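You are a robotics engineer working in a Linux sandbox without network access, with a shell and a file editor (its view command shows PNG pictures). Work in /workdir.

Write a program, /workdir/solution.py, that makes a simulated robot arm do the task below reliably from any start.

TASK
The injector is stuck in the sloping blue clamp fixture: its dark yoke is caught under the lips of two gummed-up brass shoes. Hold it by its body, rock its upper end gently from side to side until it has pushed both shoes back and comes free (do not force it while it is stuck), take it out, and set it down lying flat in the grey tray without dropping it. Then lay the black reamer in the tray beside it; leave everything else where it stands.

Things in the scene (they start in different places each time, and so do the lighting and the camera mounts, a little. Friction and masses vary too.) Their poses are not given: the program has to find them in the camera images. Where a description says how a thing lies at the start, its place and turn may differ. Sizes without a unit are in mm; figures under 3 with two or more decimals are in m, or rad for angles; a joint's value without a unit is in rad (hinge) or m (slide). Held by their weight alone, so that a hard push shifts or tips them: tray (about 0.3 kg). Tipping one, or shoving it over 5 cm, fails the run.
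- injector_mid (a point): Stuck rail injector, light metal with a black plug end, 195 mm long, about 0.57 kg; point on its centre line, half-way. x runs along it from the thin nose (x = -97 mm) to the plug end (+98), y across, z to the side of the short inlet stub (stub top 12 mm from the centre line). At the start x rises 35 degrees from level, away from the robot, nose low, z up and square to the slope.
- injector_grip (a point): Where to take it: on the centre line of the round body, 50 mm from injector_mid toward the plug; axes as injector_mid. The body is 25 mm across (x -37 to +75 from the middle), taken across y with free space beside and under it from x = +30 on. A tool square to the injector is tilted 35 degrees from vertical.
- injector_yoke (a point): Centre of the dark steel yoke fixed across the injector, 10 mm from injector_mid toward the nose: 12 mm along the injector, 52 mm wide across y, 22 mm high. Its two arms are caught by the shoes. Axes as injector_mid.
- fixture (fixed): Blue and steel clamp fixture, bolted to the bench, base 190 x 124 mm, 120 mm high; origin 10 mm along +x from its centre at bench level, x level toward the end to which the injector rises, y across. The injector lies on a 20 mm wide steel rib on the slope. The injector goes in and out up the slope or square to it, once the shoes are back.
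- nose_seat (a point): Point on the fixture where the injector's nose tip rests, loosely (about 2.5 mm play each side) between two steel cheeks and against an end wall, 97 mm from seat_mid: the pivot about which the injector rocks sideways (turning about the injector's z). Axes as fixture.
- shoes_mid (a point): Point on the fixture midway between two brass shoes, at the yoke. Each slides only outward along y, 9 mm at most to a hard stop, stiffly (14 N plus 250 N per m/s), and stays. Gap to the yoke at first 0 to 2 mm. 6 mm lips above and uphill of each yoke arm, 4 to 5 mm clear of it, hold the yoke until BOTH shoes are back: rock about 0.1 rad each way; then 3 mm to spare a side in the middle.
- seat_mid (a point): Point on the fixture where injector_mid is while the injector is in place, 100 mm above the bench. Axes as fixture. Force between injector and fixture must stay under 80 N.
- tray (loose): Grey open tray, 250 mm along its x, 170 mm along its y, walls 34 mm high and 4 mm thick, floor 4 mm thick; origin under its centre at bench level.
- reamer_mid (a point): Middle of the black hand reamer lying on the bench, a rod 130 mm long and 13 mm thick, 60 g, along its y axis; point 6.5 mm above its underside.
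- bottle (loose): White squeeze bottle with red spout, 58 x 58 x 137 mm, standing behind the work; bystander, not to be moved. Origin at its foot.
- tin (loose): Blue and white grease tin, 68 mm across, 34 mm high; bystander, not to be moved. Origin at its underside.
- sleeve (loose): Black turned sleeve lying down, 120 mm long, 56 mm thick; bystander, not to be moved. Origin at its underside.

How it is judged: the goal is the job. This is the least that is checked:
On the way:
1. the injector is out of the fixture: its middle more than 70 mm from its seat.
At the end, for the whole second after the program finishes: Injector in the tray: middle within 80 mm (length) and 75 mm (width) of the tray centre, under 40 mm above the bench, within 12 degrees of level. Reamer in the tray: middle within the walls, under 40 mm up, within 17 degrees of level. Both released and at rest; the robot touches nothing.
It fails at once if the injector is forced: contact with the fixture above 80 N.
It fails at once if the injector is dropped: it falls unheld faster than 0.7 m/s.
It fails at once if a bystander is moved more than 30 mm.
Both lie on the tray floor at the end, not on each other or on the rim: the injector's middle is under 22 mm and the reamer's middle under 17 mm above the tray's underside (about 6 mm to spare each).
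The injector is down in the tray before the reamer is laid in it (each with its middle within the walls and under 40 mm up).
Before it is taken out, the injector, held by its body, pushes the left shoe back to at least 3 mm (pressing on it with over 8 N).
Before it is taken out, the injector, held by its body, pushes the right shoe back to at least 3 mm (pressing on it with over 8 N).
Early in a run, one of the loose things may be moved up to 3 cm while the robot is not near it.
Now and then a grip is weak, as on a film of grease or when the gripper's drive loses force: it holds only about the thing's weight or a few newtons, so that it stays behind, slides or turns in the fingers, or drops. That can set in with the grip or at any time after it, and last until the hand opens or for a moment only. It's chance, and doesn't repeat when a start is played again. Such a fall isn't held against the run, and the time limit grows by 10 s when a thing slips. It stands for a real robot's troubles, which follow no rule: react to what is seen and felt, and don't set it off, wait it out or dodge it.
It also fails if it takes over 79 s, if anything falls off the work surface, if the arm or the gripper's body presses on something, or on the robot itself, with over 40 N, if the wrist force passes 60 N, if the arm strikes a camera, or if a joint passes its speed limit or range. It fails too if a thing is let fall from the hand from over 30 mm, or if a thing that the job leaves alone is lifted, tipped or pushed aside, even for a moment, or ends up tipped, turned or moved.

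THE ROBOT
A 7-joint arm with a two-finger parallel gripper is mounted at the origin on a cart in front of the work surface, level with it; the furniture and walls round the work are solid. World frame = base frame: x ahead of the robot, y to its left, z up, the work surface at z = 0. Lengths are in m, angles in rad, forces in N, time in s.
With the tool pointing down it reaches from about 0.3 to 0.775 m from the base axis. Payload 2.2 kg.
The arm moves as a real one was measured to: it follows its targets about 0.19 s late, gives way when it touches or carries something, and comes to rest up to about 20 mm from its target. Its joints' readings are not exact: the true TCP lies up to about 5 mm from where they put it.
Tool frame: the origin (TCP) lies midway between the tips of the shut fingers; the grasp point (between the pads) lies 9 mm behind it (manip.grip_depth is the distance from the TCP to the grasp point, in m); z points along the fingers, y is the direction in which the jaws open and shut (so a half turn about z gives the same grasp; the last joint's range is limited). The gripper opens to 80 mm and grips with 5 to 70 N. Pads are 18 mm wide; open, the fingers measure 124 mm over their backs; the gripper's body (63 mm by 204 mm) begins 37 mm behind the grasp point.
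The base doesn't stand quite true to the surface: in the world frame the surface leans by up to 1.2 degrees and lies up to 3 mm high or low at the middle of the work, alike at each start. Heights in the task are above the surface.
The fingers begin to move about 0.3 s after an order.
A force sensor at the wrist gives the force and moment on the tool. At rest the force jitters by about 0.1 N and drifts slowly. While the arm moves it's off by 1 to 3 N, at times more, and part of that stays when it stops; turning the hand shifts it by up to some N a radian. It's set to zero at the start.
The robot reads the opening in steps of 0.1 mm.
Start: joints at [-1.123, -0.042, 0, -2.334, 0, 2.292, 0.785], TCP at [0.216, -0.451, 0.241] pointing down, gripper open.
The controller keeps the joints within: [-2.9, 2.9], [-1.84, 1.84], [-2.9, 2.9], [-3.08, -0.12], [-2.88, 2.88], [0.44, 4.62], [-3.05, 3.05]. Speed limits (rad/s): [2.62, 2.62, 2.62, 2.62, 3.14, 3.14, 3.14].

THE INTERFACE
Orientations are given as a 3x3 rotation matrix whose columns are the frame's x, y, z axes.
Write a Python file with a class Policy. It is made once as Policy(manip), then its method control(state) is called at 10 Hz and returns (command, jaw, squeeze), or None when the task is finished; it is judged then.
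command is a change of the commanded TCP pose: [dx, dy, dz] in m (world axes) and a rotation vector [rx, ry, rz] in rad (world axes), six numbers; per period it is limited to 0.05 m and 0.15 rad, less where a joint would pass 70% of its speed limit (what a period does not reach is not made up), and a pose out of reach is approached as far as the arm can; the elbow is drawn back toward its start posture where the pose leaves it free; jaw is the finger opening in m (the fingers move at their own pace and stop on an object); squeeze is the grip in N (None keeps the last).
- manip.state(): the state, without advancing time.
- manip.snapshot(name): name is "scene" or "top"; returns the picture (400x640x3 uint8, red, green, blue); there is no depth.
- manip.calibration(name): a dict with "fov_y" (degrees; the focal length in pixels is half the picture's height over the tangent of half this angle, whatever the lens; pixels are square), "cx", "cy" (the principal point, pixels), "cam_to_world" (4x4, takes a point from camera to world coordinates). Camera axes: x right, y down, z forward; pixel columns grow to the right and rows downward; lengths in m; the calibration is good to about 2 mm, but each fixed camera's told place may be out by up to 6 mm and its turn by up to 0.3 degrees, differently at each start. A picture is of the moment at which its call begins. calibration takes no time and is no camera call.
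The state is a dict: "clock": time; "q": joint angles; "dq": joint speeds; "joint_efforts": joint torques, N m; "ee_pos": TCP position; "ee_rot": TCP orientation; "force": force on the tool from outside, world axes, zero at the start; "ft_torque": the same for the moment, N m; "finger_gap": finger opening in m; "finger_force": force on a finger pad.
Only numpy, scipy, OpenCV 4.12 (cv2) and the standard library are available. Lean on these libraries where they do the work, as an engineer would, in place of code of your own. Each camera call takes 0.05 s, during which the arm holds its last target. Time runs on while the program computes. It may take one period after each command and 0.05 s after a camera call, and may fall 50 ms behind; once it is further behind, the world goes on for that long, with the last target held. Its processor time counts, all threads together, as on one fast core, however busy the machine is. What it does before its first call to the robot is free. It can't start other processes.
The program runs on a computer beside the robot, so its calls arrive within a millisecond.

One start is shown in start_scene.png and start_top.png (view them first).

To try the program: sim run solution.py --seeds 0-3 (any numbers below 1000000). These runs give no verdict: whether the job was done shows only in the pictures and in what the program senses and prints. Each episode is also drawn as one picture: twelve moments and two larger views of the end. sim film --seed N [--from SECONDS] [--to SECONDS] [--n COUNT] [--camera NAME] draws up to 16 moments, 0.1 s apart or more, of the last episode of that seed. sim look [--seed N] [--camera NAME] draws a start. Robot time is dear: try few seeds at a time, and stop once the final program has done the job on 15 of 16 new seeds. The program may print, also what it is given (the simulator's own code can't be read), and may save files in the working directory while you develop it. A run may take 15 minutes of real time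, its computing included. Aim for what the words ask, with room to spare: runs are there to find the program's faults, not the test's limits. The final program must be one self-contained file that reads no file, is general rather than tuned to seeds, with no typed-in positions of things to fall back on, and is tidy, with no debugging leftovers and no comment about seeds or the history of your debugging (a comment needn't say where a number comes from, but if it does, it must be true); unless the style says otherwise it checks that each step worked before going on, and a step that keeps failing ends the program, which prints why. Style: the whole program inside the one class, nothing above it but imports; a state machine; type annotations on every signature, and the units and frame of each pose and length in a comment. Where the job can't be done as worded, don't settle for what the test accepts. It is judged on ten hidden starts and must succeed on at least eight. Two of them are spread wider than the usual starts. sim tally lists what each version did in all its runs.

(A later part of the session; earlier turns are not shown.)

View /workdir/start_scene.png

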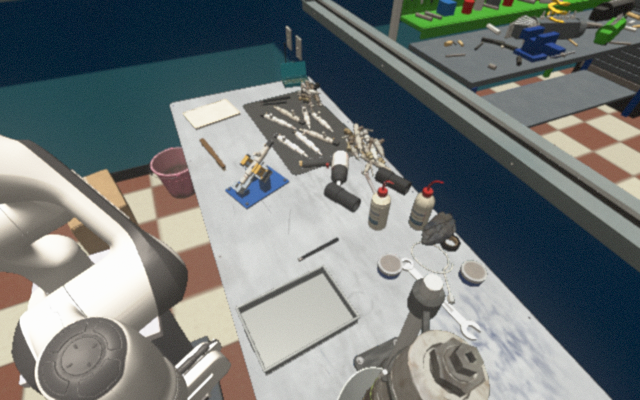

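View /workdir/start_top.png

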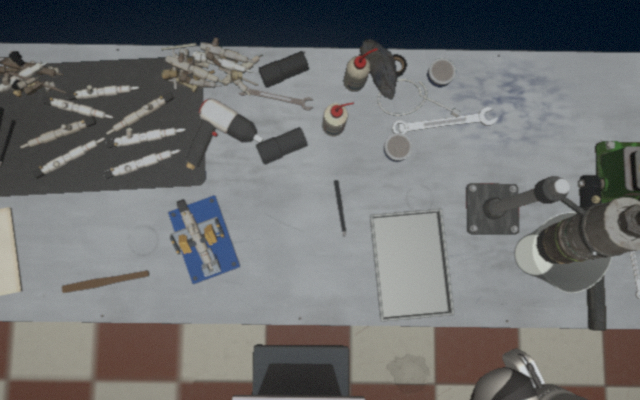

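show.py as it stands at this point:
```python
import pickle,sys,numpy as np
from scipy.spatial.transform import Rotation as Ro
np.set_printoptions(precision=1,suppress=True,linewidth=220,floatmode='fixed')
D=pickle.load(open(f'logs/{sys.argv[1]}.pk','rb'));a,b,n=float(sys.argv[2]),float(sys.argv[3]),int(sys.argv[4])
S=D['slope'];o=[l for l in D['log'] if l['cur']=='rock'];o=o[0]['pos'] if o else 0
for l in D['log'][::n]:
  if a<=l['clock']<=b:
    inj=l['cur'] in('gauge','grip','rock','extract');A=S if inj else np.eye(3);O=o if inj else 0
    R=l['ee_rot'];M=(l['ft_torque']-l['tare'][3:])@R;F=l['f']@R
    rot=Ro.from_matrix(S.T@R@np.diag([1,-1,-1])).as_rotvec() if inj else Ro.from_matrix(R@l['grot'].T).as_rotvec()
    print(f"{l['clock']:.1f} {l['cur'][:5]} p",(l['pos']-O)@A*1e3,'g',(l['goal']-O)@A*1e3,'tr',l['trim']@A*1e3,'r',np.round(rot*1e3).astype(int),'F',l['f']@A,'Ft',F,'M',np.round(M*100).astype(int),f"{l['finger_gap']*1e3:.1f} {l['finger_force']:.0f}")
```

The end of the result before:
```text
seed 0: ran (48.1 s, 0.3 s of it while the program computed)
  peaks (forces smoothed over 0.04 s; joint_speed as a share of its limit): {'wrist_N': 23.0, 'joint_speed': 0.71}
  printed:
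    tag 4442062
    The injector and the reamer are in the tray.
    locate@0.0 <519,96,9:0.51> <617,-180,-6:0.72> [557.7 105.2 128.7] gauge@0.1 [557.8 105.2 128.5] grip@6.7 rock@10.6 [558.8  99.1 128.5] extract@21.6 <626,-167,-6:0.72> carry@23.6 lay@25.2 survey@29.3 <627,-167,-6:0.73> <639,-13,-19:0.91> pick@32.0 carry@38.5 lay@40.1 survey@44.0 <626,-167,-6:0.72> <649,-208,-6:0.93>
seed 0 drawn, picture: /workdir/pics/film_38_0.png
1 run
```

```bash
cd /workdir; python3 show.py 4442062 2 45 2
```

View /workdir/pics/film_38_0.png

```text
2.2 gauge p [ -89.4 -156.9  173.8] g [-52.2 -85.7 131.3] tr [-0.0 -0.0  0.0] r [-125  173 -427] F [-1.2  0.3  0.1] Ft [-1.2  0.2  0.1] M [ -9 -58  -1] 0.5 0
2.4 gauge p [ -65.0 -100.3  150.9] g [-27.9 -43.5 108.9] tr [-0.0 -0.0  0.0] r [ -83  111 -285] F [-1.9  0.8  0.2] Ft [-2.1 -0.3 -0.0] M [ -7 -77   1] 0.5 0
2.6 gauge p [-43.1 -57.3 129.4] g [-10.8 -13.8  93.1] tr [-0.0 -0.0  0.0] r [ -36   66 -183] F [-0.6  0.1  0.5] Ft [-0.6  0.0 -0.4] M [  1 -82   1] 0.5 0
2.8 gauge p [-29.4 -35.2 113.8] g [-2.0  1.6 85.0] tr [-0.0 -0.0  0.0] r [ -15   42 -108] F [-0.8  1.3 -1.6] Ft [-0.8 -1.3  1.6] M [ -3 -89   1] 0.5 0
3.0 gauge p [-16.2 -20.9 101.5] g [-0.9  3.5 81.0] tr [ 4.3  6.7 -5.4] r [  2  20 -56] F [-0.3 -0.0  0.5] Ft [-0.3  0.1 -0.5] M [ -4 -90  -1] 0.5 0
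3.2 gauge p [ -9.5 -11.2  92.1] g [-0.9  3.5 61.9] tr [ 6.5 11.1 -7.8] r [ 10  11 -40] F [-1.8 -0.5  0.3] Ft [-1.8  0.5 -0.2] M [ -6 -92   2] 0.5 0
3.4 gauge p [-5.9 -4.1 79.0] g [-0.9  3.5 42.9] tr [ 6.5 11.1 -7.8] r [  1   6 -30] F [-1.4 -1.0  0.8] Ft [-1.4  1.0 -0.8] M [ -3 -93   0] 0.5 0
3.6 gauge p [-4.8 -3.1 57.6] g [-0.9  3.5 39.9] tr [  8.0  13.7 -10.5] r [-10  11 -27] F [-1.2 -1.3 -0.2] Ft [-1.2  1.4  0.2] M [  1 -93   1] 0.5 0
3.8 gauge p [-5.0 -3.4 42.2] g [-0.9  3.5 39.9] tr [  9.7  16.5 -11.0] r [-19  16  -6] F [-1.1 -0.8 -0.1] Ft [-1.1  0.8  0.2] M [  1 -94  -1] 0.5 0
4.0 gauge p [-1.9 -0.4 38.2] g [-0.9  3.5 39.9] tr [ 10.1  18.3 -10.2] r [-19  10   4] F [-1.4 -0.4 -0.2] Ft [-1.4  0.4  0.2] M [  4 -93   0] 0.5 0
4.2 gauge p [ 1.6  2.6 39.5] g [-0.9  3.5 39.9] tr [  8.9  18.5 -10.0] r [-15   1   1] F [-1.4 -0.9  0.3] Ft [-1.4  0.9 -0.3] M [  4 -95  -1] 0.5 0
4.4 gauge p [ 4.3  3.5 40.0] g [-0.9  3.5 39.9] tr [  6.5  18.5 -10.1] r [-11  -7  -2] F [-1.5 -0.2 -0.0] Ft [-1.5  0.2 -0.0] M [  2 -95  -1] 0.5 0
4.6 gauge p [ 4.1  3.3 39.2] g [-0.9  3.5 39.9] tr [ 4.2 18.6 -9.7] r [-10  -9  -3] F [-1.1 -0.4 -0.1] Ft [-1.1  0.4  0.1] M [  1 -96  -1] 0.5 0
4.8 gauge p [ 1.6  3.3 38.8] g [-0.9  3.5 39.9] tr [ 3.3 18.7 -9.2] r [-8 -6 -3] F [-1.6 -0.7  0.2] Ft [-1.6  0.7 -0.2] M [  0 -97  -1] 0.5 0
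5.0 gauge p [ 0.1  3.5 39.1] g [-0.9  3.5 36.9] tr [ 2.9 18.7 -8.8] r [-6 -4 -2] F [ 0.1  0.2 -0.1] Ft [ 0.1 -0.2  0.1] M [-1  1  1] 0.5 0
5.2 gauge p [-0.4  3.8 38.6] g [-0.9  3.5 33.9] tr [ 2.6 18.5 -8.8] r [-2 -4 -2] F [-0.5 -0.4 -0.0] Ft [-0.5  0.4  0.0] M [-1  2  0] 0.5 0
5.4 gauge p [-1.3  3.5 36.4] g [-0.9  3.5 30.9] tr [ 2.9 18.6 -9.3] r [ 1 -2 -2] F [0.2 0.2 0.0] Ft [ 0.2 -0.2 -0.0] M [-2  1 -1] 0.5 0
5.6 gauge p [-3.4  3.4 33.4] g [-0.9  3.5 27.9] tr [ 4.1 18.6 -9.7] r [ 3  2 -1] F [-0.1 -0.1  0.4] Ft [-0.1  0.1 -0.4] M [-3  2 -1] 0.5 0
5.8 gauge p [-5.4  3.4 30.7] g [-0.9  3.5 24.9] tr [  6.1  18.7 -10.3] r [ 4  6 -1] F [ 0.1 -0.1 -0.2] Ft [0.1 0.1 0.2] M [-3  3 -2] 0.5 0
6.0 gauge p [-5.1  3.4 28.0] g [-0.9  3.5 21.9] tr [  8.0  18.7 -11.0] r [ 5  6 -1] F [ 0.5 -0.1  0.3] Ft [ 0.5  0.1 -0.3] M [-3  2 -2] 0.5 0
6.2 gauge p [-2.9  3.5 24.7] g [-0.9  3.5 18.9] tr [  8.8  18.7 -11.6] r [ 5  4 -1] F [-0.2  0.2  0.5] Ft [-0.2 -0.2 -0.5] M [-2  3 -2] 0.5 0
6.4 gauge p [-2.3  3.3 23.3] g [-1.7  3.3 28.7] tr [  9.4  18.9 -12.9] r [1 4 0] F [-1.1  0.3  4.3] Ft [-1.1 -0.3 -4.3] M [ -2 -19   0] 0.5 2
6.6 gauge p [-1.5  3.4 23.8] g [-2.5  3.2 33.7] tr [  9.6  18.9 -12.8] r [-1  2  1] F [-0.5 -0.2 -0.1] Ft [-0.5  0.2  0.1] M [-2  3 -1] 0.5 0
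6.8 grip p [-0.2  3.1 24.6] g [-2.5  3.2 33.7] tr [ 8.5 19.0 -9.3] r [-2  0  3] F [-0.2  0.1 -0.1] Ft [-0.2 -0.1  0.1] M [-2  2  0] 0.5 0
7.0 grip p [ 0.9  3.2 25.4] g [-2.5  3.2 33.7] tr [ 7.0 19.0 -5.5] r [-3 -2  4] F [-0.3  0.1  0.0] Ft [-0.3 -0.1 -0.0] M [-2  2 -1] 0.5 0
7.2 grip p [ 1.5  3.5 26.6] g [-2.5  3.2 33.7] tr [ 5.1 18.8 -2.4] r [-3 -4  4] F [0.3 0.5 0.2] Ft [ 0.3 -0.5 -0.2] M [-1  3  0] 16.1 0
7.4 grip p [ 0.2  3.6 29.2] g [-2.5  3.2 33.7] tr [ 4.0 18.6 -0.5] r [-1 -4  2] F [ 0.1  0.3 -0.2] Ft [ 0.1 -0.3  0.2] M [-2  1  0] 36.2 0
7.6 grip p [-1.2  3.6 31.9] g [-2.4  3.2 32.1] tr [ 3.5 18.4  0.2] r [ 3 -3  0] F [ 0.1  0.3 -0.3] Ft [ 0.0 -0.3  0.3] M [-3  2 -1] 56.1 0
7.8 grip p [-2.0  3.4 33.3] g [-1.9  3.3 21.1] tr [ 3.3 18.3  0.2] r [ 4 -2 -1] F [-0.0  0.2 -0.1] Ft [-0.0 -0.2  0.1] M [-2  3 -1] 61.9 0
8.0 grip p [-2.3  3.3 33.1] g [-1.2  3.4  7.5] tr [ 3.3 18.2 -2.3] r [ 4 -2 -1] F [0.1 0.2 0.1] Ft [ 0.1 -0.2 -0.1] M [-3  3  0] 62.0 0
8.2 grip p [-5.7  4.5 26.8] g [-0.9  3.5  1.4] tr [ 5.0 17.8 -6.6] r [11  5  4] F [-0.6  0.2  0.8] Ft [-0.6 -0.2 -0.8] M [-2  2 -1] 62.0 0
8.4 grip p [-6.8  5.4 14.9] g [-0.9  3.5  1.4] tr [  7.6  17.0 -11.9] r [ 8 10  8] F [-0.7 -0.6  0.1] Ft [-0.7  0.6 -0.1] M [-3  2 -1] 62.0 0
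8.6 grip p [-4.7  5.2  4.8] g [-0.9  3.5  1.4] tr [  9.3  16.1 -13.3] r [-1 10 10] F [-0.0  0.0 -0.8] Ft [-0.0 -0.0  0.8] M [-2  4 -1] 62.0 0
8.8 grip p [-2.6  4.0  0.2] g [-0.9  3.5  1.4] tr [  9.9  16.0 -12.5] r [-6  8  9] F [ 0.3  0.1 -0.7] Ft [ 0.3 -0.1  0.7] M [-1  3  0] 62.0 0
9.0 grip p [-0.9  3.0 -0.2] g [-0.9  3.5  1.4] tr [  9.9  16.2 -11.8] r [-7  5  6] F [-0.1 -0.2  0.4] Ft [-0.1  0.2 -0.4] M [ 0  4 -1] 62.0 0
9.2 grip p [-0.5  2.7 -0.2] g [-0.9  3.5  1.4] tr [  9.7  16.6 -11.1] r [-6  3  2] F [-0.1  0.1 -0.0] Ft [-0.1 -0.1  0.0] M [-2  3  1] 62.0 0
9.4 grip p [-0.6  2.7 -0.2] g [-0.9  3.5  1.4] tr [  9.6  16.9 -10.4] r [-5  3 -1] F [-0.0  0.1 -0.2] Ft [-0.0 -0.1  0.2] M [0 3 1] 62.0 0
9.6 grip p [-0.6  2.7 -0.3] g [-0.9  3.5  1.4] tr [  9.5  17.1 -10.0] r [-5  2 -3] F [0.0 0.0 0.0] Ft [0.0 0.0 0.0] M [0 0 0] 62.0 0
9.8 grip p [-0.6  2.6 -0.3] g [-0.9  3.5  1.4] tr [  9.5  17.1 -10.0] r [-4  2 -4] F [-0.3  0.1  0.1] Ft [-0.3 -0.1 -0.1] M [-1  0  0] 62.0 0
10.0 grip p [-0.5  2.6 -0.3] g [-0.9  3.5  1.4] tr [  9.5  17.1 -10.0] r [-4  2 -4] F [-0.4 -0.1 -0.2] Ft [-0.4  0.1  0.2] M [-1  1  1] 55.8 0
10.2 grip p [-0.5  2.6 -0.3] g [-0.9  3.5  1.4] tr [  9.5  17.1 -10.0] r [-4  2 -4] F [-0.3  0.1  0.1] Ft [-0.3 -0.1 -0.1] M [-2  2  1] 36.3 0
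10.4 grip p [-0.0  0.0  0.0] g [-0.9  2.6  1.4] tr [  9.5  17.1 -10.0] r [-7  0 -8] F [-2.4 -0.8  1.0] Ft [-2.4  0.8 -1.0] M [-20 -38  -3] 24.3 69
10.6 rock p [0.0 0.0 0.0] g [-1.4  5.6  1.3] tr [  9.5  17.1 -10.0] r [-7  0 -8] F [-2.4 -0.6  0.8] Ft [-2.4  0.6 -0.8] M [-13 -39  -2] 24.3 69
10.8 rock p [-0.1  0.0  0.0] g [-2.1 11.6  1.3] tr [  9.5  17.1 -10.0] r [-7  0 -9] F [-0.9 -0.8  0.7] Ft [-0.9  0.8 -0.7] M [-20 -10  -5] 24.3 69
11.0 rock p [-0.1  0.5  0.0] g [-2.3 17.6  0.7] tr [  9.5  17.1 -10.0] r [ -7   0 -10] F [ 0.6 -3.6 -1.3] Ft [0.6 3.6 1.3] M [-81  22 -17] 24.3 69
11.2 rock p [-0.1  0.7 -0.0] g [-2.4 23.6  0.1] tr [  9.5  17.1 -10.0] r [ -6   0 -10] F [ 0.5 -6.5 -0.5] Ft [0.6 6.5 0.5] M [-139   27  -29] 24.3 69
11.4 rock p [-0.1  1.2 -0.1] g [-2.5 29.6 -0.2] tr [  9.5  17.1 -10.0] r [-8 -1 -7] F [ 0.5 -9.0  0.4] Ft [ 0.5  9.0 -0.3] M [-185   26  -41] 24.3 69
11.6 rock p [-0.1  1.7 -0.1] g [-2.7 34.6 -0.3] tr [  9.5  17.1 -10.0] r [-12  -1  -1] F [  0.8 -11.2   0.6] Ft [ 0.8 11.2 -0.5] M [-227   29  -41] 24.3 69
11.8 rock p [-0.1  2.3 -0.1] g [-2.8 38.4 -0.4] tr [  9.5  17.1 -10.0] r [-17  -1   4] F [  0.7 -12.9   0.5] Ft [ 0.7 13.0 -0.3] M [-250   26  -35] 24.3 69
12.0 rock p [-0.1  3.8 -0.1] g [-2.9 41.8 -0.5] tr [  9.5  17.1 -10.0] r [-22  -1  12] F [  0.8 -13.5   0.3] Ft [ 0.7 13.5 -0.0] M [-268   25  -47] 24.3 69
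12.2 rock p [-0.2  5.5 -0.1] g [-2.9 44.6 -0.7] tr [  9.5  17.1 -10.0] r [-26  -1  22] F [  0.7 -14.3   0.6] Ft [ 0.4 14.3 -0.2] M [-281   24  -55] 24.3 69
12.4 rock p [-0.2  7.2 -0.1] g [-3.0 47.3 -0.7] tr [  9.5  17.1 -10.0] r [-29  -2  31] F [  0.9 -14.5   0.9] Ft [ 0.5 14.6 -0.4] M [-292   22  -63] 24.3 70
12.6 rock p [-0.3  8.8 -0.2] g [-3.0 50.0 -0.7] tr [  9.5  17.1 -10.0] r [-33  -2  41] F [  1.0 -14.7   1.1] Ft [ 0.4 14.7 -0.6] M [-303   19  -70] 24.3 70
12.8 rock p [-0.4 10.4 -0.2] g [-3.0 52.0 -0.5] tr [  9.5  17.1 -10.0] r [-36  -2  49] F [  1.0 -15.8   1.5] Ft [ 0.2 15.9 -0.9] M [-311   16  -79] 24.4 70
13.0 rock p [-0.5 11.8 -0.2] g [-2.9 53.7 -0.4] tr [  9.5  17.1 -10.0] r [-39  -2  58] F [  1.6 -16.3   1.4] Ft [ 0.6 16.4 -0.7] M [-320   15  -84] 24.4 70
13.2 rock p [-0.6 13.1 -0.3] g [-2.8 55.4 -0.3] tr [  9.5  17.1 -10.0] r [-42  -2  65] F [  1.2 -16.1   1.5] Ft [ 0.1 16.2 -0.9] M [-322    8  -87] 24.4 70
13.4 rock p [-0.6 14.4 -0.4] g [-2.8 57.2 -0.2] tr [  9.5  17.1 -10.0] r [-43  -2  72] F [  1.0 -16.2   1.3] Ft [-0.2 16.3 -0.6] M [-325    7  -90] 24.4 70
13.6 rock p [-0.7 15.4 -0.4] g [-2.9 58.8 -0.0] tr [  9.5  17.1 -10.0] r [-45  -2  79] F [  0.6 -16.5   1.6] Ft [-0.8 16.5 -0.9] M [-332   -2  -88] 24.4 70
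13.8 rock p [-0.7 15.8 -0.5] g [-3.0 56.4  0.2] tr [  9.5  17.1 -10.0] r [-48  -2  85] F [  0.9 -17.4   1.8] Ft [-0.6 17.4 -1.0] M [-344   -5  -80] 24.4 70
14.0 rock p [-0.7 15.7 -0.4] g [-3.2 50.4  0.3] tr [  9.5  17.1 -10.0] r [-50  -2  88] F [ -0.1 -16.0   1.7] Ft [-1.5 16.0 -0.9] M [-307  -18  -67] 24.3 70
14.2 rock p [-0.7 15.5 -0.4] g [-3.7 44.4  0.5] tr [  9.5  17.1 -10.0] r [-51  -2  89] F [ -0.9 -13.3   1.8] Ft [-2.1 13.2 -1.1] M [-255  -37  -60] 24.3 70
14.4 rock p [-0.6 15.3 -0.4] g [-4.5 38.4  0.8] tr [  9.5  17.1 -10.0] r [-51  -2  89] F [ -1.4 -11.0   1.7] Ft [-2.3 10.9 -1.1] M [-207  -39  -56] 24.3 69
14.6 rock p [-0.7 15.0 -0.4] g [-5.1 32.4  1.2] tr [  9.5  17.1 -10.0] r [-51  -2  88] F [-1.0 -8.5  3.4] Ft [-1.8  8.5 -3.0] M [-156  -35  -50] 24.3 69
14.8 rock p [-0.7 14.8 -0.5] g [-5.7 26.4  2.5] tr [  9.5  17.1 -10.0] r [-48  -2  88] F [-0.9 -5.4  5.9] Ft [-1.4  5.6 -5.6] M [-108  -32  -42] 24.3 69
15.0 rock p [-0.7 14.5 -0.4] g [-6.3 20.4  4.1] tr [  9.5  17.1 -10.0] r [-44  -3  88] F [-0.8 -3.3  6.2] Ft [-1.1  3.5 -6.1] M [-67 -22 -30] 24.3 69
15.2 rock p [-0.7 14.2 -0.3] g [-6.7 14.4  5.1] tr [  9.5  17.1 -10.0] r [-36  -4  86] F [-0.4 -1.5  3.8] Ft [-0.5  1.6 -3.7] M [-34 -10 -20] 24.3 69
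15.4 rock p [-0.7 13.9 -0.2] g [-7.0  8.4  5.6] tr [  9.5  17.1 -10.0] r [-29  -4  85] F [ 0.1 -0.1  2.3] Ft [ 0.1  0.1 -2.3] M [ -1   3 -12] 24.3 69
15.6 rock p [-0.6 12.6 -0.1] g [-7.3  2.4  5.9] tr [  9.5  17.1 -10.0] r [-22  -6  80] F [0.2 1.4 2.0] Ft [ 0.4 -1.4 -2.1] M [33  2  8] 24.3 68
15.8 rock p [-0.4  9.2  0.1] g [-7.5 -3.6  5.9] tr [  9.5  17.1 -10.0] r [-14  -7  67] F [0.1 3.1 1.3] Ft [ 0.4 -3.0 -1.4] M [65  1 34] 24.2 68
16.0 rock p [-0.2  5.7  0.2] g [-7.8 -9.6  5.8] tr [  9.5  17.1 -10.0] r [ -7 -10  47] F [-0.1  4.9  0.8] Ft [ 0.2 -4.9 -0.8] M [94 -1 56] 24.2 68
16.2 rock p [-0.1  2.2  0.2] g [ -8.1 -15.6   5.8] tr [  9.5  17.1 -10.0] r [ -1 -12  26] F [-0.1  5.5  1.2] Ft [ 0.1 -5.5 -1.2] M [113  -4  72] 24.2 68
16.4 rock p [-0.1 -1.5  0.2] g [ -8.4 -21.6   5.8] tr [  9.5  17.1 -10.0] r [  6 -13   3] F [0.0 6.0 0.9] Ft [ 0.0 -6.0 -0.8] M [132  -6  85] 24.2 68
16.6 rock p [-0.2 -3.3  0.3] g [ -8.7 -27.6   6.2] tr [  9.5  17.1 -10.0] r [ 13 -13 -15] F [0.0 9.2 1.8] Ft [-0.1 -9.2 -1.7] M [172  -7  47] 24.2 68
16.8 rock p [-0.2 -4.2  0.4] g [ -9.1 -32.7   6.5] tr [  9.5  17.1 -10.0] r [ 21 -13 -27] F [-0.4 10.9  2.0] Ft [ -0.7 -11.0  -1.8] M [209 -12  56] 24.2 68
17.0 rock p [-0.2 -5.0  0.5] g [ -9.4 -36.8   6.7] tr [  9.5  17.1 -10.0] r [ 29 -14 -38] F [-0.4 12.3  1.9] Ft [ -0.9 -12.4  -1.6] M [240 -15  65] 24.2 68
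17.2 rock p [-0.3 -5.6  0.5] g [ -9.8 -40.1   7.0] tr [  9.5  17.1 -10.0] r [ 36 -14 -48] F [-0.0 14.0  2.1] Ft [ -0.7 -14.0  -1.6] M [266 -18  70] 24.2 68
17.4 rock p [-0.3 -6.2  0.5] g [-10.1 -42.7   7.3] tr [  9.5  17.1 -10.0] r [ 41 -14 -57] F [-0.3 15.0  1.7] Ft [ -1.1 -15.0  -1.1] M [286 -19  75] 24.2 68
17.6 rock p [-0.4 -7.2  0.5] g [-10.5 -44.9   7.4] tr [  9.5  17.1 -10.0] r [ 45 -14 -64] F [-0.5 15.8  1.4] Ft [ -1.5 -15.8  -0.7] M [291 -20  68] 24.2 68
17.8 rock p [-0.5 -8.5  0.5] g [-10.9 -47.0   7.7] tr [  9.5  17.1 -10.0] r [ 48 -14 -73] F [-0.3 15.6  1.8] Ft [ -1.4 -15.6  -1.0] M [296 -20  72] 24.2 68
18.0 rock p [ -0.6 -10.0   0.5] g [-11.1 -48.8   7.9] tr [  9.5  17.1 -10.0] r [ 51 -14 -81] F [ 0.3 16.1  1.8] Ft [ -0.9 -16.2  -1.0] M [302 -19  82] 24.2 68
18.2 rock p [ -0.7 -11.4   0.4] g [-11.3 -50.4   8.0] tr [  9.5  17.1 -10.0] r [ 53 -14 -89] F [ 0.4 16.2  1.0] Ft [ -1.1 -16.2  -0.2] M [305 -20  84] 24.2 68
18.4 rock p [ -0.8 -12.8   0.4] g [-11.4 -52.2   8.0] tr [  9.5  17.1 -10.0] r [ 56 -14 -96] F [ 0.8 15.9  1.2] Ft [ -0.7 -16.0  -0.3] M [308 -15  86] 24.2 68
18.6 rock p [ -0.9 -14.3   0.3] g [-11.4 -53.8   7.9] tr [  9.5  17.1 -10.0] r [  58  -14 -103] F [ 1.1 16.4  0.6] Ft [ -0.6 -16.5   0.3] M [310  -8  87] 24.2 68
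18.8 rock p [ -1.1 -15.9   0.2] g [-11.4 -55.5   7.5] tr [  9.5  17.1 -10.0] r [  59  -14 -113] F [ 1.4 16.1 -0.1] Ft [ -0.4 -16.1   1.0] M [310   0  87] 24.2 68
19.0 rock p [ -1.3 -17.6   0.1] g [-11.1 -57.1   6.9] tr [  9.5  17.1 -10.0] r [  60  -13 -125] F [ 2.0 16.3 -1.1] Ft [ -0.1 -16.3   2.1] M [309  10  89] 24.2 68
19.2 rock p [ -1.5 -19.5  -0.1] g [-10.6 -59.0   6.3] tr [  9.5  17.1 -10.0] r [  61  -13 -138] F [ 2.8 15.9 -1.2] Ft [  0.6 -16.0   2.2] M [306  15  87] 24.2 68
19.4 rock p [ -1.6 -21.0  -0.2] g [-10.7 -60.0   6.6] tr [  9.5  17.1 -10.0] r [  63  -13 -146] F [ 0.6 16.2  1.8] Ft [ -1.7 -16.2  -0.8] M [302 -16  46] 24.1 69
19.6 rock p [ -1.7 -21.1  -0.3] g [ -0.0 -59.9   0.0] tr [-1.2  0.0 -3.3] r [  66  -13 -150] F [ 1.1 16.4  2.3] Ft [ -1.4 -16.5  -1.2] M [304 -19  16] 24.1 69
19.8 rock p [ -1.6 -21.7  -0.3] g [ -0.0 -52.3   0.0] tr [-1.2  0.0 -3.3] r [  68  -12 -150] F [-1.0 23.3  5.2] Ft [ -4.4 -23.2  -3.7] M [431 -86  32] 24.1 69
20.0 rock p [ -1.7 -21.4  -0.4] g [ -0.0 -39.3   0.0] tr [-1.2  0.0 -3.3] r [  72  -11 -151] F [ 0.3 19.2  3.5] Ft [ -2.6 -19.3  -2.1] M [355 -48  19] 24.1 69
20.2 rock p [ -1.7 -20.7  -0.4] g [ -0.0 -24.2   0.0] tr [-1.2  0.0 -3.3] r [  74  -11 -141] F [ 2.1 14.3  1.3] Ft [  0.0 -14.5  -0.2] M [269  15  74] 24.1 69
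20.4 rock p [ -1.5 -19.3  -0.4] g [ -0.0 -11.2   0.0] tr [-1.2  0.0 -3.3] r [  73  -15 -126] F [ 2.7  9.5 -0.2] Ft [ 1.5 -9.7  1.0] M [189  38  85] 24.1 69
20.6 rock p [ -0.9 -16.2   0.7] g [ 0.0 -3.6 -0.0] tr [-1.2  0.0 -3.3] r [ 64 -19 -90] F [ 3.2  4.8 -4.7] Ft [ 2.7 -4.7  5.1] M [87 80 67] 24.1 69
20.8 rock p [ -0.6 -11.7   1.4] g [-0.0 -2.7  0.0] tr [-1.0  2.1 -3.9] r [ 58 -19 -61] F [ 2.9  3.1 -4.8] Ft [ 2.7 -3.0  5.0] M [49 93 38] 24.1 69
21.0 rock p [-0.5 -9.5  1.3] g [-0.0 -2.7  0.0] tr [-0.8  5.1 -4.4] r [ 50 -18 -45] F [ 3.4  2.4 -5.4] Ft [ 3.2 -2.2  5.5] M [49 94 38] 24.1 69
21.2 rock p [-0.4 -6.9  0.9] g [-0.0 -2.7  0.0] tr [-0.6  6.9 -4.9] r [ 32 -15 -27] F [ 4.0  2.1 -4.9] Ft [ 3.9 -2.1  5.0] M [37 97 30] 24.1 69
21.4 rock p [-0.2 -4.7  0.6] g [-0.0 -2.7  0.0] tr [-0.5  7.7 -5.1] r [ 19 -13 -11] F [ 3.6  2.4 -3.9] Ft [ 3.5 -2.4  4.0] M [40 98 33] 24.1 69
21.6 extra p [-0.2 -3.4  0.6] g [-0.0 -2.7  0.5] tr [-0.4  8.1 -5.3] r [ 13 -12  -1] F [ 3.6  3.1 -4.1] Ft [ 3.6 -3.0  4.2] M [49 96 41] 24.1 69
21.9 extra p [-0.1 -3.0  0.6] g [ 0.0 -2.7  4.5] tr [-0.4  8.1 -5.6] r [  8 -10   3] F [ 2.5  2.9 -3.1] Ft [ 2.5 -2.9  3.1] M [55 75 41] 24.1 69
22.1 extra p [ 0.0 -2.9  0.6] g [-0.0 -2.7 10.6] tr [-0.4  8.2 -4.9] r [ 2 -6  3] F [ 1.5  2.6 -5.2] Ft [ 1.4 -2.5  5.2] M [50 59 40] 24.1 69
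22.3 extra p [ 0.1 -2.8  1.6] g [-0.0 -2.7 15.9] tr [-0.4  8.3 -2.1] r [-5 -2  5] F [ 1.4  3.2 -5.8] Ft [ 1.4 -3.2  5.8] M [63 66 46] 24.1 69
< truncated lines 102-114 >
...7.9 -135.9  190.0] tr [ 3.7 17.8 12.3] r [  43 -213   85] F [-0.3  0.0 -5.4] Ft [-1.6  0.3  5.2] M [-8 47 -3] 24.2 69
25.1 carry p [ 637.8 -114.4  210.1] g [ 677.6 -152.5  190.0] tr [ 3.7 17.8 12.3] r [  28 -137   45] F [ 1.8 -1.0 -4.8] Ft [1.2 1.0 5.0] M [-8 87 -2] 24.2 69
25.3 lay p [ 660.1 -143.7  198.8] g [ 677.6 -152.5  178.0] tr [ 9.7 16.0  8.8] r [  7 -65  16] F [ 1.1 -2.4 -5.0] Ft [1.0 2.4 5.1] M [  2 108   1] 24.2 69
25.5 lay p [ 669.4 -147.1  184.7] g [ 677.6 -152.5  145.7] tr [ 9.7 16.0  8.8] r [ -4 -43  10] F [ 0.8  0.5 -4.9] Ft [ 0.5 -0.5  4.9] M [ 19 107   1] 24.2 69
25.7 lay p [ 670.9 -142.7  162.2] g [ 677.6 -152.5  103.5] tr [ 9.7 16.0  8.8] r [  8 -20  10] F [-1.1  0.7 -3.9] Ft [-1.2 -0.6  3.9] M [ 26 108   1] 24.2 69
25.9 lay p [ 671.3 -143.3  125.4] g [ 677.6 -152.5   64.6] tr [ 9.7 16.0  8.8] r [ 10 -17  10] F [ 0.9 -0.3 -4.8] Ft [0.9 0.2 4.8] M [ 21 115  -1] 24.2 69
26.1 lay p [ 669.2 -144.0   81.4] g [ 677.6 -152.5   41.6] tr [ 9.7 16.0  8.8] r [  7 -13  10] F [-0.6 -0.7 -4.7] Ft [-0.6  0.8  4.7] M [ 21 113  -2] 24.2 69
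26.3 lay p [ 667.3 -143.8   48.0] g [ 677.6 -152.5   38.5] tr [13.8 12.5  9.8] r [ 4 -8 10] F [-0.4  0.6 -6.6] Ft [-0.5 -0.5  6.6] M [ 22 113   1] 24.2 69
26.5 lay p [ 669.5 -144.9   36.9] g [ 677.6 -152.5   38.5] tr [16.8  9.7 10.3] r [ 1 -6 10] F [ 0.1  0.5 -6.0] Ft [-0.0 -0.4  6.0] M [ 26 109   0] 24.2 69
26.7 lay p [ 677.1 -149.8   41.2] g [ 677.6 -152.5   38.5] tr [17.0  8.4  9.0] r [ -3 -17   7] F [ 0.4  0.8 -4.6] Ft [ 0.2 -0.9  4.6] M [ 24 115   1] 24.2 69
26.9 lay p [ 679.5 -152.9   42.0] g [ 677.6 -152.5   38.5] tr [16.0  8.9  7.4] r [ -3 -19   4] F [-0.5  0.2 -5.2] Ft [-0.6 -0.2  5.2] M [ 22 112   1] 24.2 69
27.1 lay p [ 678.6 -152.7   39.6] g [ 677.6 -152.5   36.5] tr [15.7  8.9  7.0] r [ -2 -13   3] F [ 0.4  0.2 -5.4] Ft [ 0.3 -0.3  5.4] M [ 24 111   2] 24.2 69
27.3 lay p [ 678.1 -151.8   37.7] g [ 677.6 -152.5   32.5] tr [15.5  8.5  7.4] r [-1 -8  2] F [ 0.3  0.5 -5.2] Ft [ 0.2 -0.5  5.2] M [ 26 113   2] 24.2 69
27.5 lay p [ 677.3 -151.6   35.2] g [ 677.6 -152.5   28.5] tr [15.7  8.2  6.9] r [ 1 -3  2] F [-0.0  0.6 -4.7] Ft [-0.1 -0.6  4.7] M [ 25 114   1] 24.2 69
27.7 lay p [ 676.5 -152.1   31.6] g [ 677.6 -152.5   24.5] tr [16.2  8.0  6.4] r [3 2 1] F [-0.3  0.4 -5.4] Ft [-0.3 -0.3  5.4] M [ 23 116   1] 24.2 69
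27.9 lay p [ 676.2 -152.2   27.2] g [ 677.6 -152.5   20.5] tr [16.8  7.9  6.1] r [4 7 1] F [-0.2 -0.2 -5.0] Ft [-0.2  0.2  5.0] M [ 24 117  -1] 24.2 69
28.1 lay p [ 676.4 -152.1   23.0] g [ 677.6 -152.5   16.5] tr [17.4  7.7  5.9] r [4 9 0] F [ 0.1  0.2 -4.9] Ft [ 0.2 -0.2  4.9] M [ 25 118   0] 24.2 69
28.3 lay p [ 677.1 -152.2   18.9] g [ 677.6 -152.5   12.5] tr [17.6  7.6  5.7] r [3 7 0] F [-0.4  0.5 -5.6] Ft [-0.4 -0.4  5.6] M [ 25 118   1] 24.2 69
28.5 lay p [ 677.7 -152.5   15.3] g [ 677.6 -152.5    8.5] tr [17.6  7.6  5.4] r [2 4 0] F [-1.3  0.5 -1.2] Ft [-1.4 -0.3  1.2] M [ 29 101   0] 24.2 69
28.7 lay p [ 678.8 -152.7   15.2] g [ 677.6 -152.5    4.5] tr [17.0  7.8  3.0] r [1 1 0] F [-0.7  0.6 -1.2] Ft [-0.8 -0.5  1.2] M [ 28 101   0] 24.2 69
28.9 lay p [ 679.4 -152.9   15.0] g [ 677.6 -152.5   15.1] tr [17.0  7.8  3.0] r [ 1 -3  0] F [-1.8  1.0  1.7] Ft [-1.9 -0.8 -1.7] M [32 89 -1] 24.2 69
29.1 lay p [ 679.9 -153.0   15.2] g [ 677.6 -152.5   15.1] tr [17.0  7.8  3.0] r [-1 -3  0] F [-0.8  0.3 -1.8] Ft [-0.8 -0.2  1.8] M [ 28 103   2] 24.2 69
29.3 surve p [ 682.1 -153.9   17.2] g [ 677.6 -152.5   23.8] tr [15.2  8.3  2.2] r [-3 -7  0] F [-0.0  0.1  0.6] Ft [-0.0 -0.1 -0.6] M [24 87  0] 37.5 0
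29.5 surve p [ 683.4 -154.4   18.8] g [ 677.6 -152.5   83.1] tr [13.8  8.8  1.5] r [ -4 -10   0] F [-0.4  0.6 -0.4] Ft [-0.5 -0.6  0.4] M [26 82  2] 38.9 0
29.7 surve p [ 690.3 -156.0   44.5] g [ 677.6 -152.5  157.1] tr [13.8  8.8  1.5] r [-11 -25   1] F [-0.4  0.4 -3.2] Ft [-0.6 -0.4  3.2] M [25 84  3] 39.1 0
29.9 surve p [ 695.9 -156.1  118.1] g [ 677.6 -152.5  190.0] tr [13.8  8.8  1.5] r [ -8 -27   1] F [ 0.3  0.4 -0.7] Ft [ 0.3 -0.4  0.7] M [26 86  0] 39.1 0
30.1 surve p [ 694.0 -155.7  188.7] g [ 664.2 -154.1  190.7] tr [ 7.3 10.0 -1.5] r [ -4 -34  -3] F [0.2 0.3 3.3] Ft [ 0.2 -0.3 -3.3] M [26 84  1] 39.1 0
30.3 surve p [ 683.6 -156.0  199.0] g [ 625.7 -158.7  192.6] tr [ 7.3 10.0 -1.5] r [ -3 -24 -13] F [1.3 1.4 0.8] Ft [ 1.2 -1.5 -0.8] M [28 95  1] 39.1 0
30.5 surve p [ 655.8 -160.4  184.5] g [ 567.4 -165.6  195.5] tr [ 7.3 10.0 -1.5] r [ -2   4 -38] F [ 0.8  0.3 -0.9] Ft [ 0.8 -0.4  0.9] M [29 94  1] 39.1 0
30.7 surve p [ 611.6 -169.1  184.0] g [ 497.2 -174.0  199.1] tr [ 7.3 10.0 -1.5] r [ -2  10 -55] F [-0.1 -0.1  0.5] Ft [-0.0  0.1 -0.5] M [29 98  1] 39.1 0
30.9 surve p [ 547.4 -179.4  190.9] g [ 424.4 -182.7  202.7] tr [ 7.3 10.0 -1.5] r [  2  15 -58] F [-0.5  0.9  0.6] Ft [-0.6 -0.8 -0.6] M [25 95  1] 39.1 0
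31.1 surve p [ 471.4 -189.9  197.0] g [ 359.0 -190.6  206.0] tr [ 7.3 10.0 -1.5] r [  5  23 -56] F [-1.1 -0.1  1.0] Ft [-1.1  0.2 -1.0] M [20 91 -1] 39.1 0
31.3 surve p [ 396.7 -198.6  201.8] g [ 309.8 -196.4  208.5] tr [ 7.3 10.0 -1.5] r [  8  30 -52] F [-0.6  2.0 -1.4] Ft [-0.6 -1.9  1.5] M [17 87  0] 39.1 0
31.5 surve p [ 335.9 -203.6  206.0] g [ 283.4 -199.6  209.8] tr [ 7.3 10.0 -1.5] r [ 11  28 -45] F [-2.3  0.5  1.7] Ft [-2.3 -0.4 -1.6] M [16 82 -1] 39.1 0
31.7 surve p [ 297.6 -204.2  208.8] g [ 280.0 -200.0  210.0] tr [ 5.6 12.4 -1.2] r [  9  13 -36] F [-0.4  0.3  0.5] Ft [-0.4 -0.3 -0.5] M [15 80  0] 39.1 0
31.9 surve p [ 283.6 -200.6  210.6] g [ 280.0 -200.0  210.0] tr [ 4.1 11.9 -1.7] r [  6   0 -29] F [-0.6  0.6  0.3] Ft [-0.7 -0.6 -0.3] M [15 85 -1] 39.1 0
32.2 pick p [ 280.4 -197.5  210.5] g [ 292.1 -193.8  209.3] tr [ 4.1 11.0 -1.8] r [ 6 -3 -4] F [ 0.6 -0.1 -0.1] Ft [0.6 0.1 0.1] M [0 2 1] 39.1 0
32.4 pick p [ 281.5 -196.0  210.7] g [ 326.7 -176.1  207.4] tr [ 3.9 10.4 -2.0] r [ 4 -1 35] F [-0.2 -0.6  0.5] Ft [-0.2  0.6 -0.5] M [-6  0  1] 39.1 0
32.6 pick p [ 297.1 -184.7  212.4] g [ 379.1 -149.3  204.5] tr [ 3.9 10.4 -2.0] r [-8 -6 79] F [-0.6 -1.2  0.4] Ft [-0.5  1.2 -0.4] M [-5 -9  3] 43.0 0
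32.8 pick p [ 339.6 -160.3  215.0] g [ 442.3 -117.0  200.9] tr [ 3.9 10.4 -2.0] r [-18 -13 100] F [ 0.4 -1.4  0.1] Ft [ 0.5  1.4 -0.1] M [ 0 -6  2] 43.0 0
33.0 pick p [ 397.6 -129.8  214.6] g [507.8 -83.5 197.3] tr [ 3.9 10.4 -2.0] r [-27 -13 109] F [ 0.5 -0.1 -0.8] Ft [0.5 0.1 0.8] M [ 4 -2  3] 43.0 0
33.2 pick p [464.0 -95.9 210.8] g [566.6 -53.4 194.0] tr [ 3.9 10.4 -2.0] r [-25 -22 103] F [ 3.0  1.1 -1.0] Ft [ 2.7 -1.6  1.1] M [ 4 -1  2] 43.0 0
33.4 pick p [528.2 -63.0 203.8] g [610.9 -30.7 191.5] tr [ 3.9 10.4 -2.0] r [-13 -33  85] F [ 1.2 -0.1  0.3] Ft [ 1.2 -0.2 -0.3] M [7 2 1] 43.0 0
33.6 pick p [580.0 -37.1 197.3] g [634.6 -18.6 190.2] tr [ 3.9 10.4 -2.0] r [ -6 -28  61] F [2.8 0.2 0.3] Ft [ 2.7 -0.9 -0.3] M [7 5 2] 43.0 0
33.8 pick p [614.9 -19.7 192.0] g [637.7 -17.0 186.8] tr [ 8.2  9.0 -2.5] r [  0 -24  35] F [3.0 0.3 0.3] Ft [ 2.7 -1.2 -0.2] M [9 9 2] 43.0 0
34.0 pick p [630.1 -15.0 187.8] g [637.7 -17.0 162.5] tr [10.9  8.3 -1.2] r [  2 -19  23] F [1.5 0.1 1.1] Ft [ 1.4 -0.6 -1.1] M [6 4 2] 43.0 0
34.2 pick p [634.2 -18.7 176.3] g [637.7 -17.0 121.7] tr [10.9  8.3 -1.2] r [ 0 -7 14] F [ 1.0 -0.4  0.6] Ft [ 1.1  0.0 -0.6] M [2 9 2] 43.0 0
34.4 pick p [632.9 -19.4 145.9] g [637.7 -17.0  77.3] tr [10.9  8.3 -1.2] r [ 1 12  9] F [ 0.3 -0.1  0.3] Ft [ 0.3  0.0 -0.3] M [3 5 2] 43.0 0
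34.6 pick p [632.5 -18.8 100.6] g [637.7 -17.0  43.4] tr [10.9  8.3 -1.2] r [ 2 14  8] F [ 0.3  0.5 -0.0] Ft [ 0.1 -0.5  0.0] M [4 8 3] 43.0 0
34.8 pick p [630.5 -18.7  57.9] g [637.7 -17.0  30.8] tr [10.9  8.3 -1.2] r [ 3 19  8] F [ 0.2  1.2 -0.4] Ft [-0.1 -1.2  0.4] M [4 6 2] 43.0 0
35.0 pick p [631.2 -18.8  33.8] g [637.7 -17.0  30.8] tr [15.2  9.5 -1.0] r [ 2 21  8] F [ 0.9  0.2 -1.2] Ft [ 0.8 -0.5  1.2] M [4 4 1] 43.0 0
35.2 pick p [635.9 -18.5  31.2] g [637.7 -17.0  30.8] tr [15.4 10.0 -1.2] r [-1 16  8] F [ 0.8 -0.3  0.4] Ft [ 0.9  0.0 -0.4] M [4 8 3] 43.0 0
35.4 pick p [639.0 -17.8  33.5] g [637.7 -17.0  30.8] tr [14.7 10.3 -2.6] r [-4  9  8] F [ 0.6 -0.3  0.1] Ft [ 0.7  0.1 -0.1] M [5 6 3] 43.0 0
35.6 pick p [639.6 -17.6  33.6] g [637.7 -17.0  30.8] tr [13.9 10.6 -3.8] r [-6  6  7] F [ 1.0 -0.0  0.2] Ft [ 0.9 -0.3 -0.2] M [4 5 1] 43.0 0
35.8 pick p [639.9 -17.9  32.6] g [637.7 -17.0  30.8] tr [12.8 11.0 -4.5] r [-8  4  7] F [0.7 0.3 0.0] Ft [ 0.5 -0.5 -0.0] M [4 3 3] 43.0 0
36.0 pick p [640.0 -17.9  31.2] g [637.7 -17.0  30.8] tr [11.8 11.4 -4.7] r [-9  2  7] F [0.7 0.2 0.4] Ft [ 0.6 -0.4 -0.4] M [3 5 2] 43.0 0
36.2 pick p [640.1 -17.6  30.6] g [637.7 -17.0  29.0] tr [10.7 11.6 -4.6] r [-7  2  4] F [ 0.6 -0.1  0.1] Ft [ 0.6 -0.1 -0.1] M [4 3 1] 43.0 0
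36.4 pick p [640.2 -17.2  30.4] g [637.7 -17.0  25.4] tr [ 9.6 11.7 -4.4] r [-5  1  1] F [0.6 0.1 0.1] Ft [ 0.6 -0.3 -0.1] M [5 4 3] 43.0 0
36.6 pick p [639.6 -17.0  27.5] g [637.7 -17.0  21.8] tr [ 8.8 11.6 -4.7] r [-4  0 -1] F [ 0.9 -0.2 -0.3] Ft [ 0.9 -0.1  0.3] M [5 5 2] 43.0 0
36.8 pick p [638.4 -16.9  23.3] g [637.7 -17.0  18.2] tr [ 8.5 11.6 -4.5] r [-3  0 -3] F [ 0.6 -0.3  0.2] Ft [ 0.7  0.0 -0.2] M [5 5 2] 43.0 0
37.0 pick p [637.7 -16.9  19.5] g [637.7 -17.0  14.6] tr [ 8.5 11.5 -4.3] r [-2  0 -5] F [ 1.0 -0.5 -0.1] Ft [1.1 0.1 0.1] M [4 4 2] 43.0 0
37.2 pick p [637.1 -16.8  16.3] g [637.7 -17.0  11.0] tr [ 8.7 11.4 -4.2] r [-1  0 -6] F [ 0.4 -0.1  0.1] Ft [ 0.4 -0.1 -0.1] M [4 5 2] 43.0 0
37.4 pick p [636.4 -16.8  13.0] g [637.7 -17.0   7.4] tr [ 9.3 11.3 -4.3] r [-1  0 -7] F [ 0.8 -0.1 -0.1] Ft [ 0.8 -0.2  0.1] M [4 4 2] 43.0 0
37.6 pick p [635.9 -16.7   9.9] g [635.9 -16.7  11.4] tr [10.1 11.2 -1.6] r [-1  0 -8] F [-4.1 -0.2  5.4] Ft [-3.8  1.5 -5.4] M [-20 -99 -13] 43.0 3
37.8 pick p [635.9 -16.7  10.0] g [635.9 -16.7  11.4] tr [10.9 11.1 -5.7] r [-1  0 -8] F [-1.1 -0.1  2.9] Ft [-1.0  0.4 -2.9] M [ -6 -34  -4] 43.0 1
38.0 pick p [636.1 -16.1  10.0] g [635.9 -16.7  11.4] tr [10.5 10.9 -3.0] r [ 0 -1 -8] F [0.7 0.4 0.5] Ft [ 0.5 -0.6 -0.5] M [8 5 2] 36.8 0
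38.2 pick p [636.1 -16.1  10.0] g [635.9 -16.7  11.4] tr [10.5 10.5 -3.0] r [-1 -1 -8] F [ 0.7 -0.2  0.3] Ft [ 0.7 -0.0 -0.3] M [4 4 2] 17.4 0
38.4 pick p [636.1 -16.4  10.0] g [635.9 -16.7  11.4] tr [10.4 10.4 -2.4] r [-1 -1 -9] F [0.9 0.2 0.7] Ft [ 0.8 -0.5 -0.7] M [7 3 1] 10.8 30
38.6 carry p [636.1 -16.5  10.0] g [635.9 -16.7  37.5] tr [10.3 10.3 -1.7] r [-1 -1 -9] F [0.9 0.3 0.5] Ft [ 0.8 -0.5 -0.5] M [8 4 1] 10.8 30
38.8 carry p [638.5 -16.9  14.9] g [635.9 -16.7 100.7] tr [10.3 10.3 -1.7] r [-2 -8 -8] F [ 0.0  0.2 -2.1] Ft [-0.1 -0.2  2.1] M [ 0 -6  1] 10.8 30
39.0 carry p [647.5 -18.1  55.2] g [635.9 -16.7 163.8] tr [10.3 10.3 -1.7] r [ -4 -21  -7] F [ 1.3  0.7 -3.1] Ft [ 0.9 -1.1  3.1] M [3 3 1] 10.8 30
39.2 carry p [652.0 -19.1 129.5] g [635.9 -16.7 190.0] tr [10.3 10.3 -1.7] r [ -8 -22  -8] F [-0.9  1.3 -0.9] Ft [-1.3 -0.9  0.8] M [4 4 3] 10.8 30
39.4 carry p [649.5 -18.6 186.2] g [637.5 -45.0 190.0] tr [ 4.9 11.1 -2.9] r [ -9 -29 -43] F [-0.2  0.5  2.3] Ft [-0.3 -0.4 -2.3] M [ 5 -1  2] 10.8 30
39.6 carry p [644.5 -27.8 193.3] g [ 641.4 -113.2  190.0] tr [ 4.9 11.1 -2.9] r [ -11  -27 -102] F [ 2.1  3.3 -1.0] Ft [ 0.9 -3.7  1.0] M [24 -7  3] 10.8 30
39.8 carry p [637.7 -79.7 188.1] g [ 645.2 -181.4  190.0] tr [ 4.9 11.1 -2.9] r [ -12  -16 -116] F [ 0.1  0.7 -1.1] Ft [-0.1 -0.7  1.1] M [16 -4  1] 10.8 30
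40.0 carry p [ 633.8 -158.8  189.1] g [ 646.8 -209.6  190.0] tr [ 4.9 11.1 -2.9] r [-12 -19 -72] F [-1.1  0.0 -1.1] Ft [-1.1  0.2  1.1] M [-12   1   1] 10.8 30
40.2 lay p [ 634.3 -209.9  189.1] g [ 646.8 -209.6  177.5] tr [ 9.7 14.1 -2.5] r [-10 -19 -24] F [-0.3 -2.3  0.3] Ft [-0.0  2.3 -0.2] M [-21   2   0] 10.8 30
40.4 lay p [ 638.9 -213.4  182.5] g [ 646.8 -209.6  144.0] tr [12.0 15.4 -1.4] r [ -8 -16 -11] F [ 0.6 -0.5 -0.3] Ft [0.6 0.4 0.3] M [-1  2  2] 10.8 30
40.6 lay p [ 641.8 -204.0  161.9] g [ 646.8 -209.6  100.0] tr [12.0 15.4 -1.4] r [1 5 3] F [ 1.0 -0.5  0.8] Ft [ 1.0  0.4 -0.8] M [7 3 0] 10.8 30
40.8 lay p [ 642.1 -202.9  122.6] g [ 646.8 -209.6   59.7] tr [12.0 15.4 -1.4] r [ 3 11  5] F [0.0 0.0 0.4] Ft [ 0.0 -0.0 -0.4] M [2 8 2] 10.8 30
41.0 lay p [ 640.7 -202.6   76.4] g [ 646.8 -209.6   35.7] tr [12.0 15.4 -1.4] r [ 3 15  5] F [-0.2 -0.3 -0.7] Ft [-0.2  0.3  0.7] M [1 6 2] 10.8 30
41.2 lay p [ 640.3 -202.6   42.4] g [ 646.8 -209.6   32.5] tr [14.6 12.6 -0.4] r [ 4 18  6] F [ 0.8 -0.7 -1.4] Ft [0.9 0.6 1.4] M [0 6 1] 10.8 30
41.4 lay p [ 642.7 -203.4   30.5] g [ 646.8 -209.6   32.5] tr [16.0 10.3  0.3] r [ 3 18  6] F [ 0.5 -0.0 -2.0] Ft [ 0.5 -0.0  2.0] M [2 3 3] 10.8 30
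41.6 lay p [ 648.1 -206.2   34.2] g [ 646.8 -209.6   32.5] tr [15.4  8.5 -0.5] r [0 6 4] F [ 0.5 -0.2 -0.3] Ft [0.5 0.2 0.3] M [1 7 2] 10.8 30
41.8 lay p [ 648.7 -208.6   35.3] g [ 646.8 -209.6   32.5] tr [14.5  8.3 -1.8] r [-1  4  1] F [ 0.2 -0.2 -0.8] Ft [0.3 0.2 0.8] M [0 4 2] 10.8 30
42.0 lay p [ 648.0 -209.9   34.6] g [ 646.8 -209.6   32.5] tr [14.0  8.4 -2.7] r [-1  4 -1] F [ 0.8 -0.2 -0.9] Ft [0.9 0.1 0.9] M [2 4 3] 10.8 30
42.2 lay p [ 647.6 -209.9   33.6] g [ 646.8 -209.6   28.5] tr [13.7  8.5 -3.1] r [ 0  5 -1] F [ 0.9  0.1 -0.6] Ft [ 0.9 -0.2  0.6] M [2 5 2] 10.8 30
42.4 lay p [ 647.6 -209.9   31.1] g [ 646.8 -209.6   24.5] tr [13.3  8.7 -3.3] r [-1  4 -1] F [ 0.3 -0.3 -0.1] Ft [0.4 0.2 0.1] M [1 4 2] 10.8 30
42.6 lay p [ 647.1 -209.8   26.6] g [ 646.8 -209.6   20.5] tr [13.2  8.8 -3.3] r [-1  3 -1] F [ 0.8 -0.5 -0.7] Ft [0.8 0.4 0.7] M [1 6 1] 10.8 30
42.8 lay p [ 646.4 -209.7   22.0] g [ 646.8 -209.6   16.5] tr [13.5  8.8 -3.1] r [-2  3 -2] F [ 1.0  0.1 -0.6] Ft [ 1.0 -0.2  0.6] M [1 3 0] 10.8 30
43.0 lay p [ 645.8 -209.6   18.3] g [ 646.8 -209.6   12.5] tr [13.9  8.8 -3.0] r [-1  2 -2] F [ 0.5  0.3 -0.5] Ft [ 0.5 -0.3  0.5] M [1 3 1] 10.8 30
43.2 lay p [ 645.3 -209.2   14.7] g [ 646.8 -209.6    8.5] tr [14.6  8.6 -3.1] r [-1  2 -2] F [ 0.3  0.0 -0.5] Ft [ 0.3 -0.1  0.5] M [2 4 1] 10.8 30
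43.4 lay p [ 646.1 -209.4   13.4] g [ 646.8 -209.6    4.5] tr [14.9  8.5 -4.5] r [-1  0 -1] F [ 0.5 -0.1  0.4] Ft [ 0.5  0.0 -0.4] M [3 5 2] 10.8 30
43.6 lay p [ 647.2 -209.8   13.4] g [ 646.8 -209.6   13.4] tr [14.9  8.5 -4.5] r [-1 -2 -1] F [-0.1  0.1  3.5] Ft [-0.1 -0.1 -3.5] M [  4 -19   4] 10.8 30
43.8 lay p [ 647.4 -209.9   13.5] g [ 646.8 -209.6   13.4] tr [14.9  8.5 -4.5] r [-1 -2 -1] F [0.1 0.1 0.6] Ft [ 0.1 -0.1 -0.6] M [ 1 -5  2] 10.8 30
44.0 surve p [ 647.4 -209.8   13.5] g [ 646.8 -209.6   20.1] tr [14.7  8.5 -4.5] r [-1 -2 -1] F [ 0.5 -0.1  0.2] Ft [ 0.5  0.0 -0.2] M [2 3 1] 25.1 0
44.2 surve p [ 648.1 -210.0   14.2] g [ 646.8 -209.6   67.9] tr [14.5  8.6 -4.6] r [-1 -4 -1] F [ 0.8  0.0 -0.3] Ft [ 0.8 -0.1  0.3] M [ 1 -1  2] 27.0 0
44.4 surve p [ 655.2 -212.5   31.1] g [ 646.8 -209.6  135.5] tr [14.5  8.6 -4.6] r [ -7 -22  -1] F [-0.5  2.8 -2.2] Ft [-0.8 -2.8  2.2] M [1 0 2] 27.0 0
44.6 surve p [ 661.9 -214.9   90.5] g [ 646.8 -209.6  183.3] tr [14.5  8.6 -4.6] r [ -8 -26  -2] F [ 2.2 -2.5 -0.9] Ft [2.4 2.2 1.0] M [1 2 2] 27.0 0
44.8 surve p [ 662.5 -215.0  162.2] g [ 642.8 -209.5  190.2] tr [14.5  8.6 -4.6] r [ -8 -30  -3] F [0.1 0.7 0.4] Ft [ 0.0 -0.7 -0.4] M [1 0 3] 27.0 0
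```

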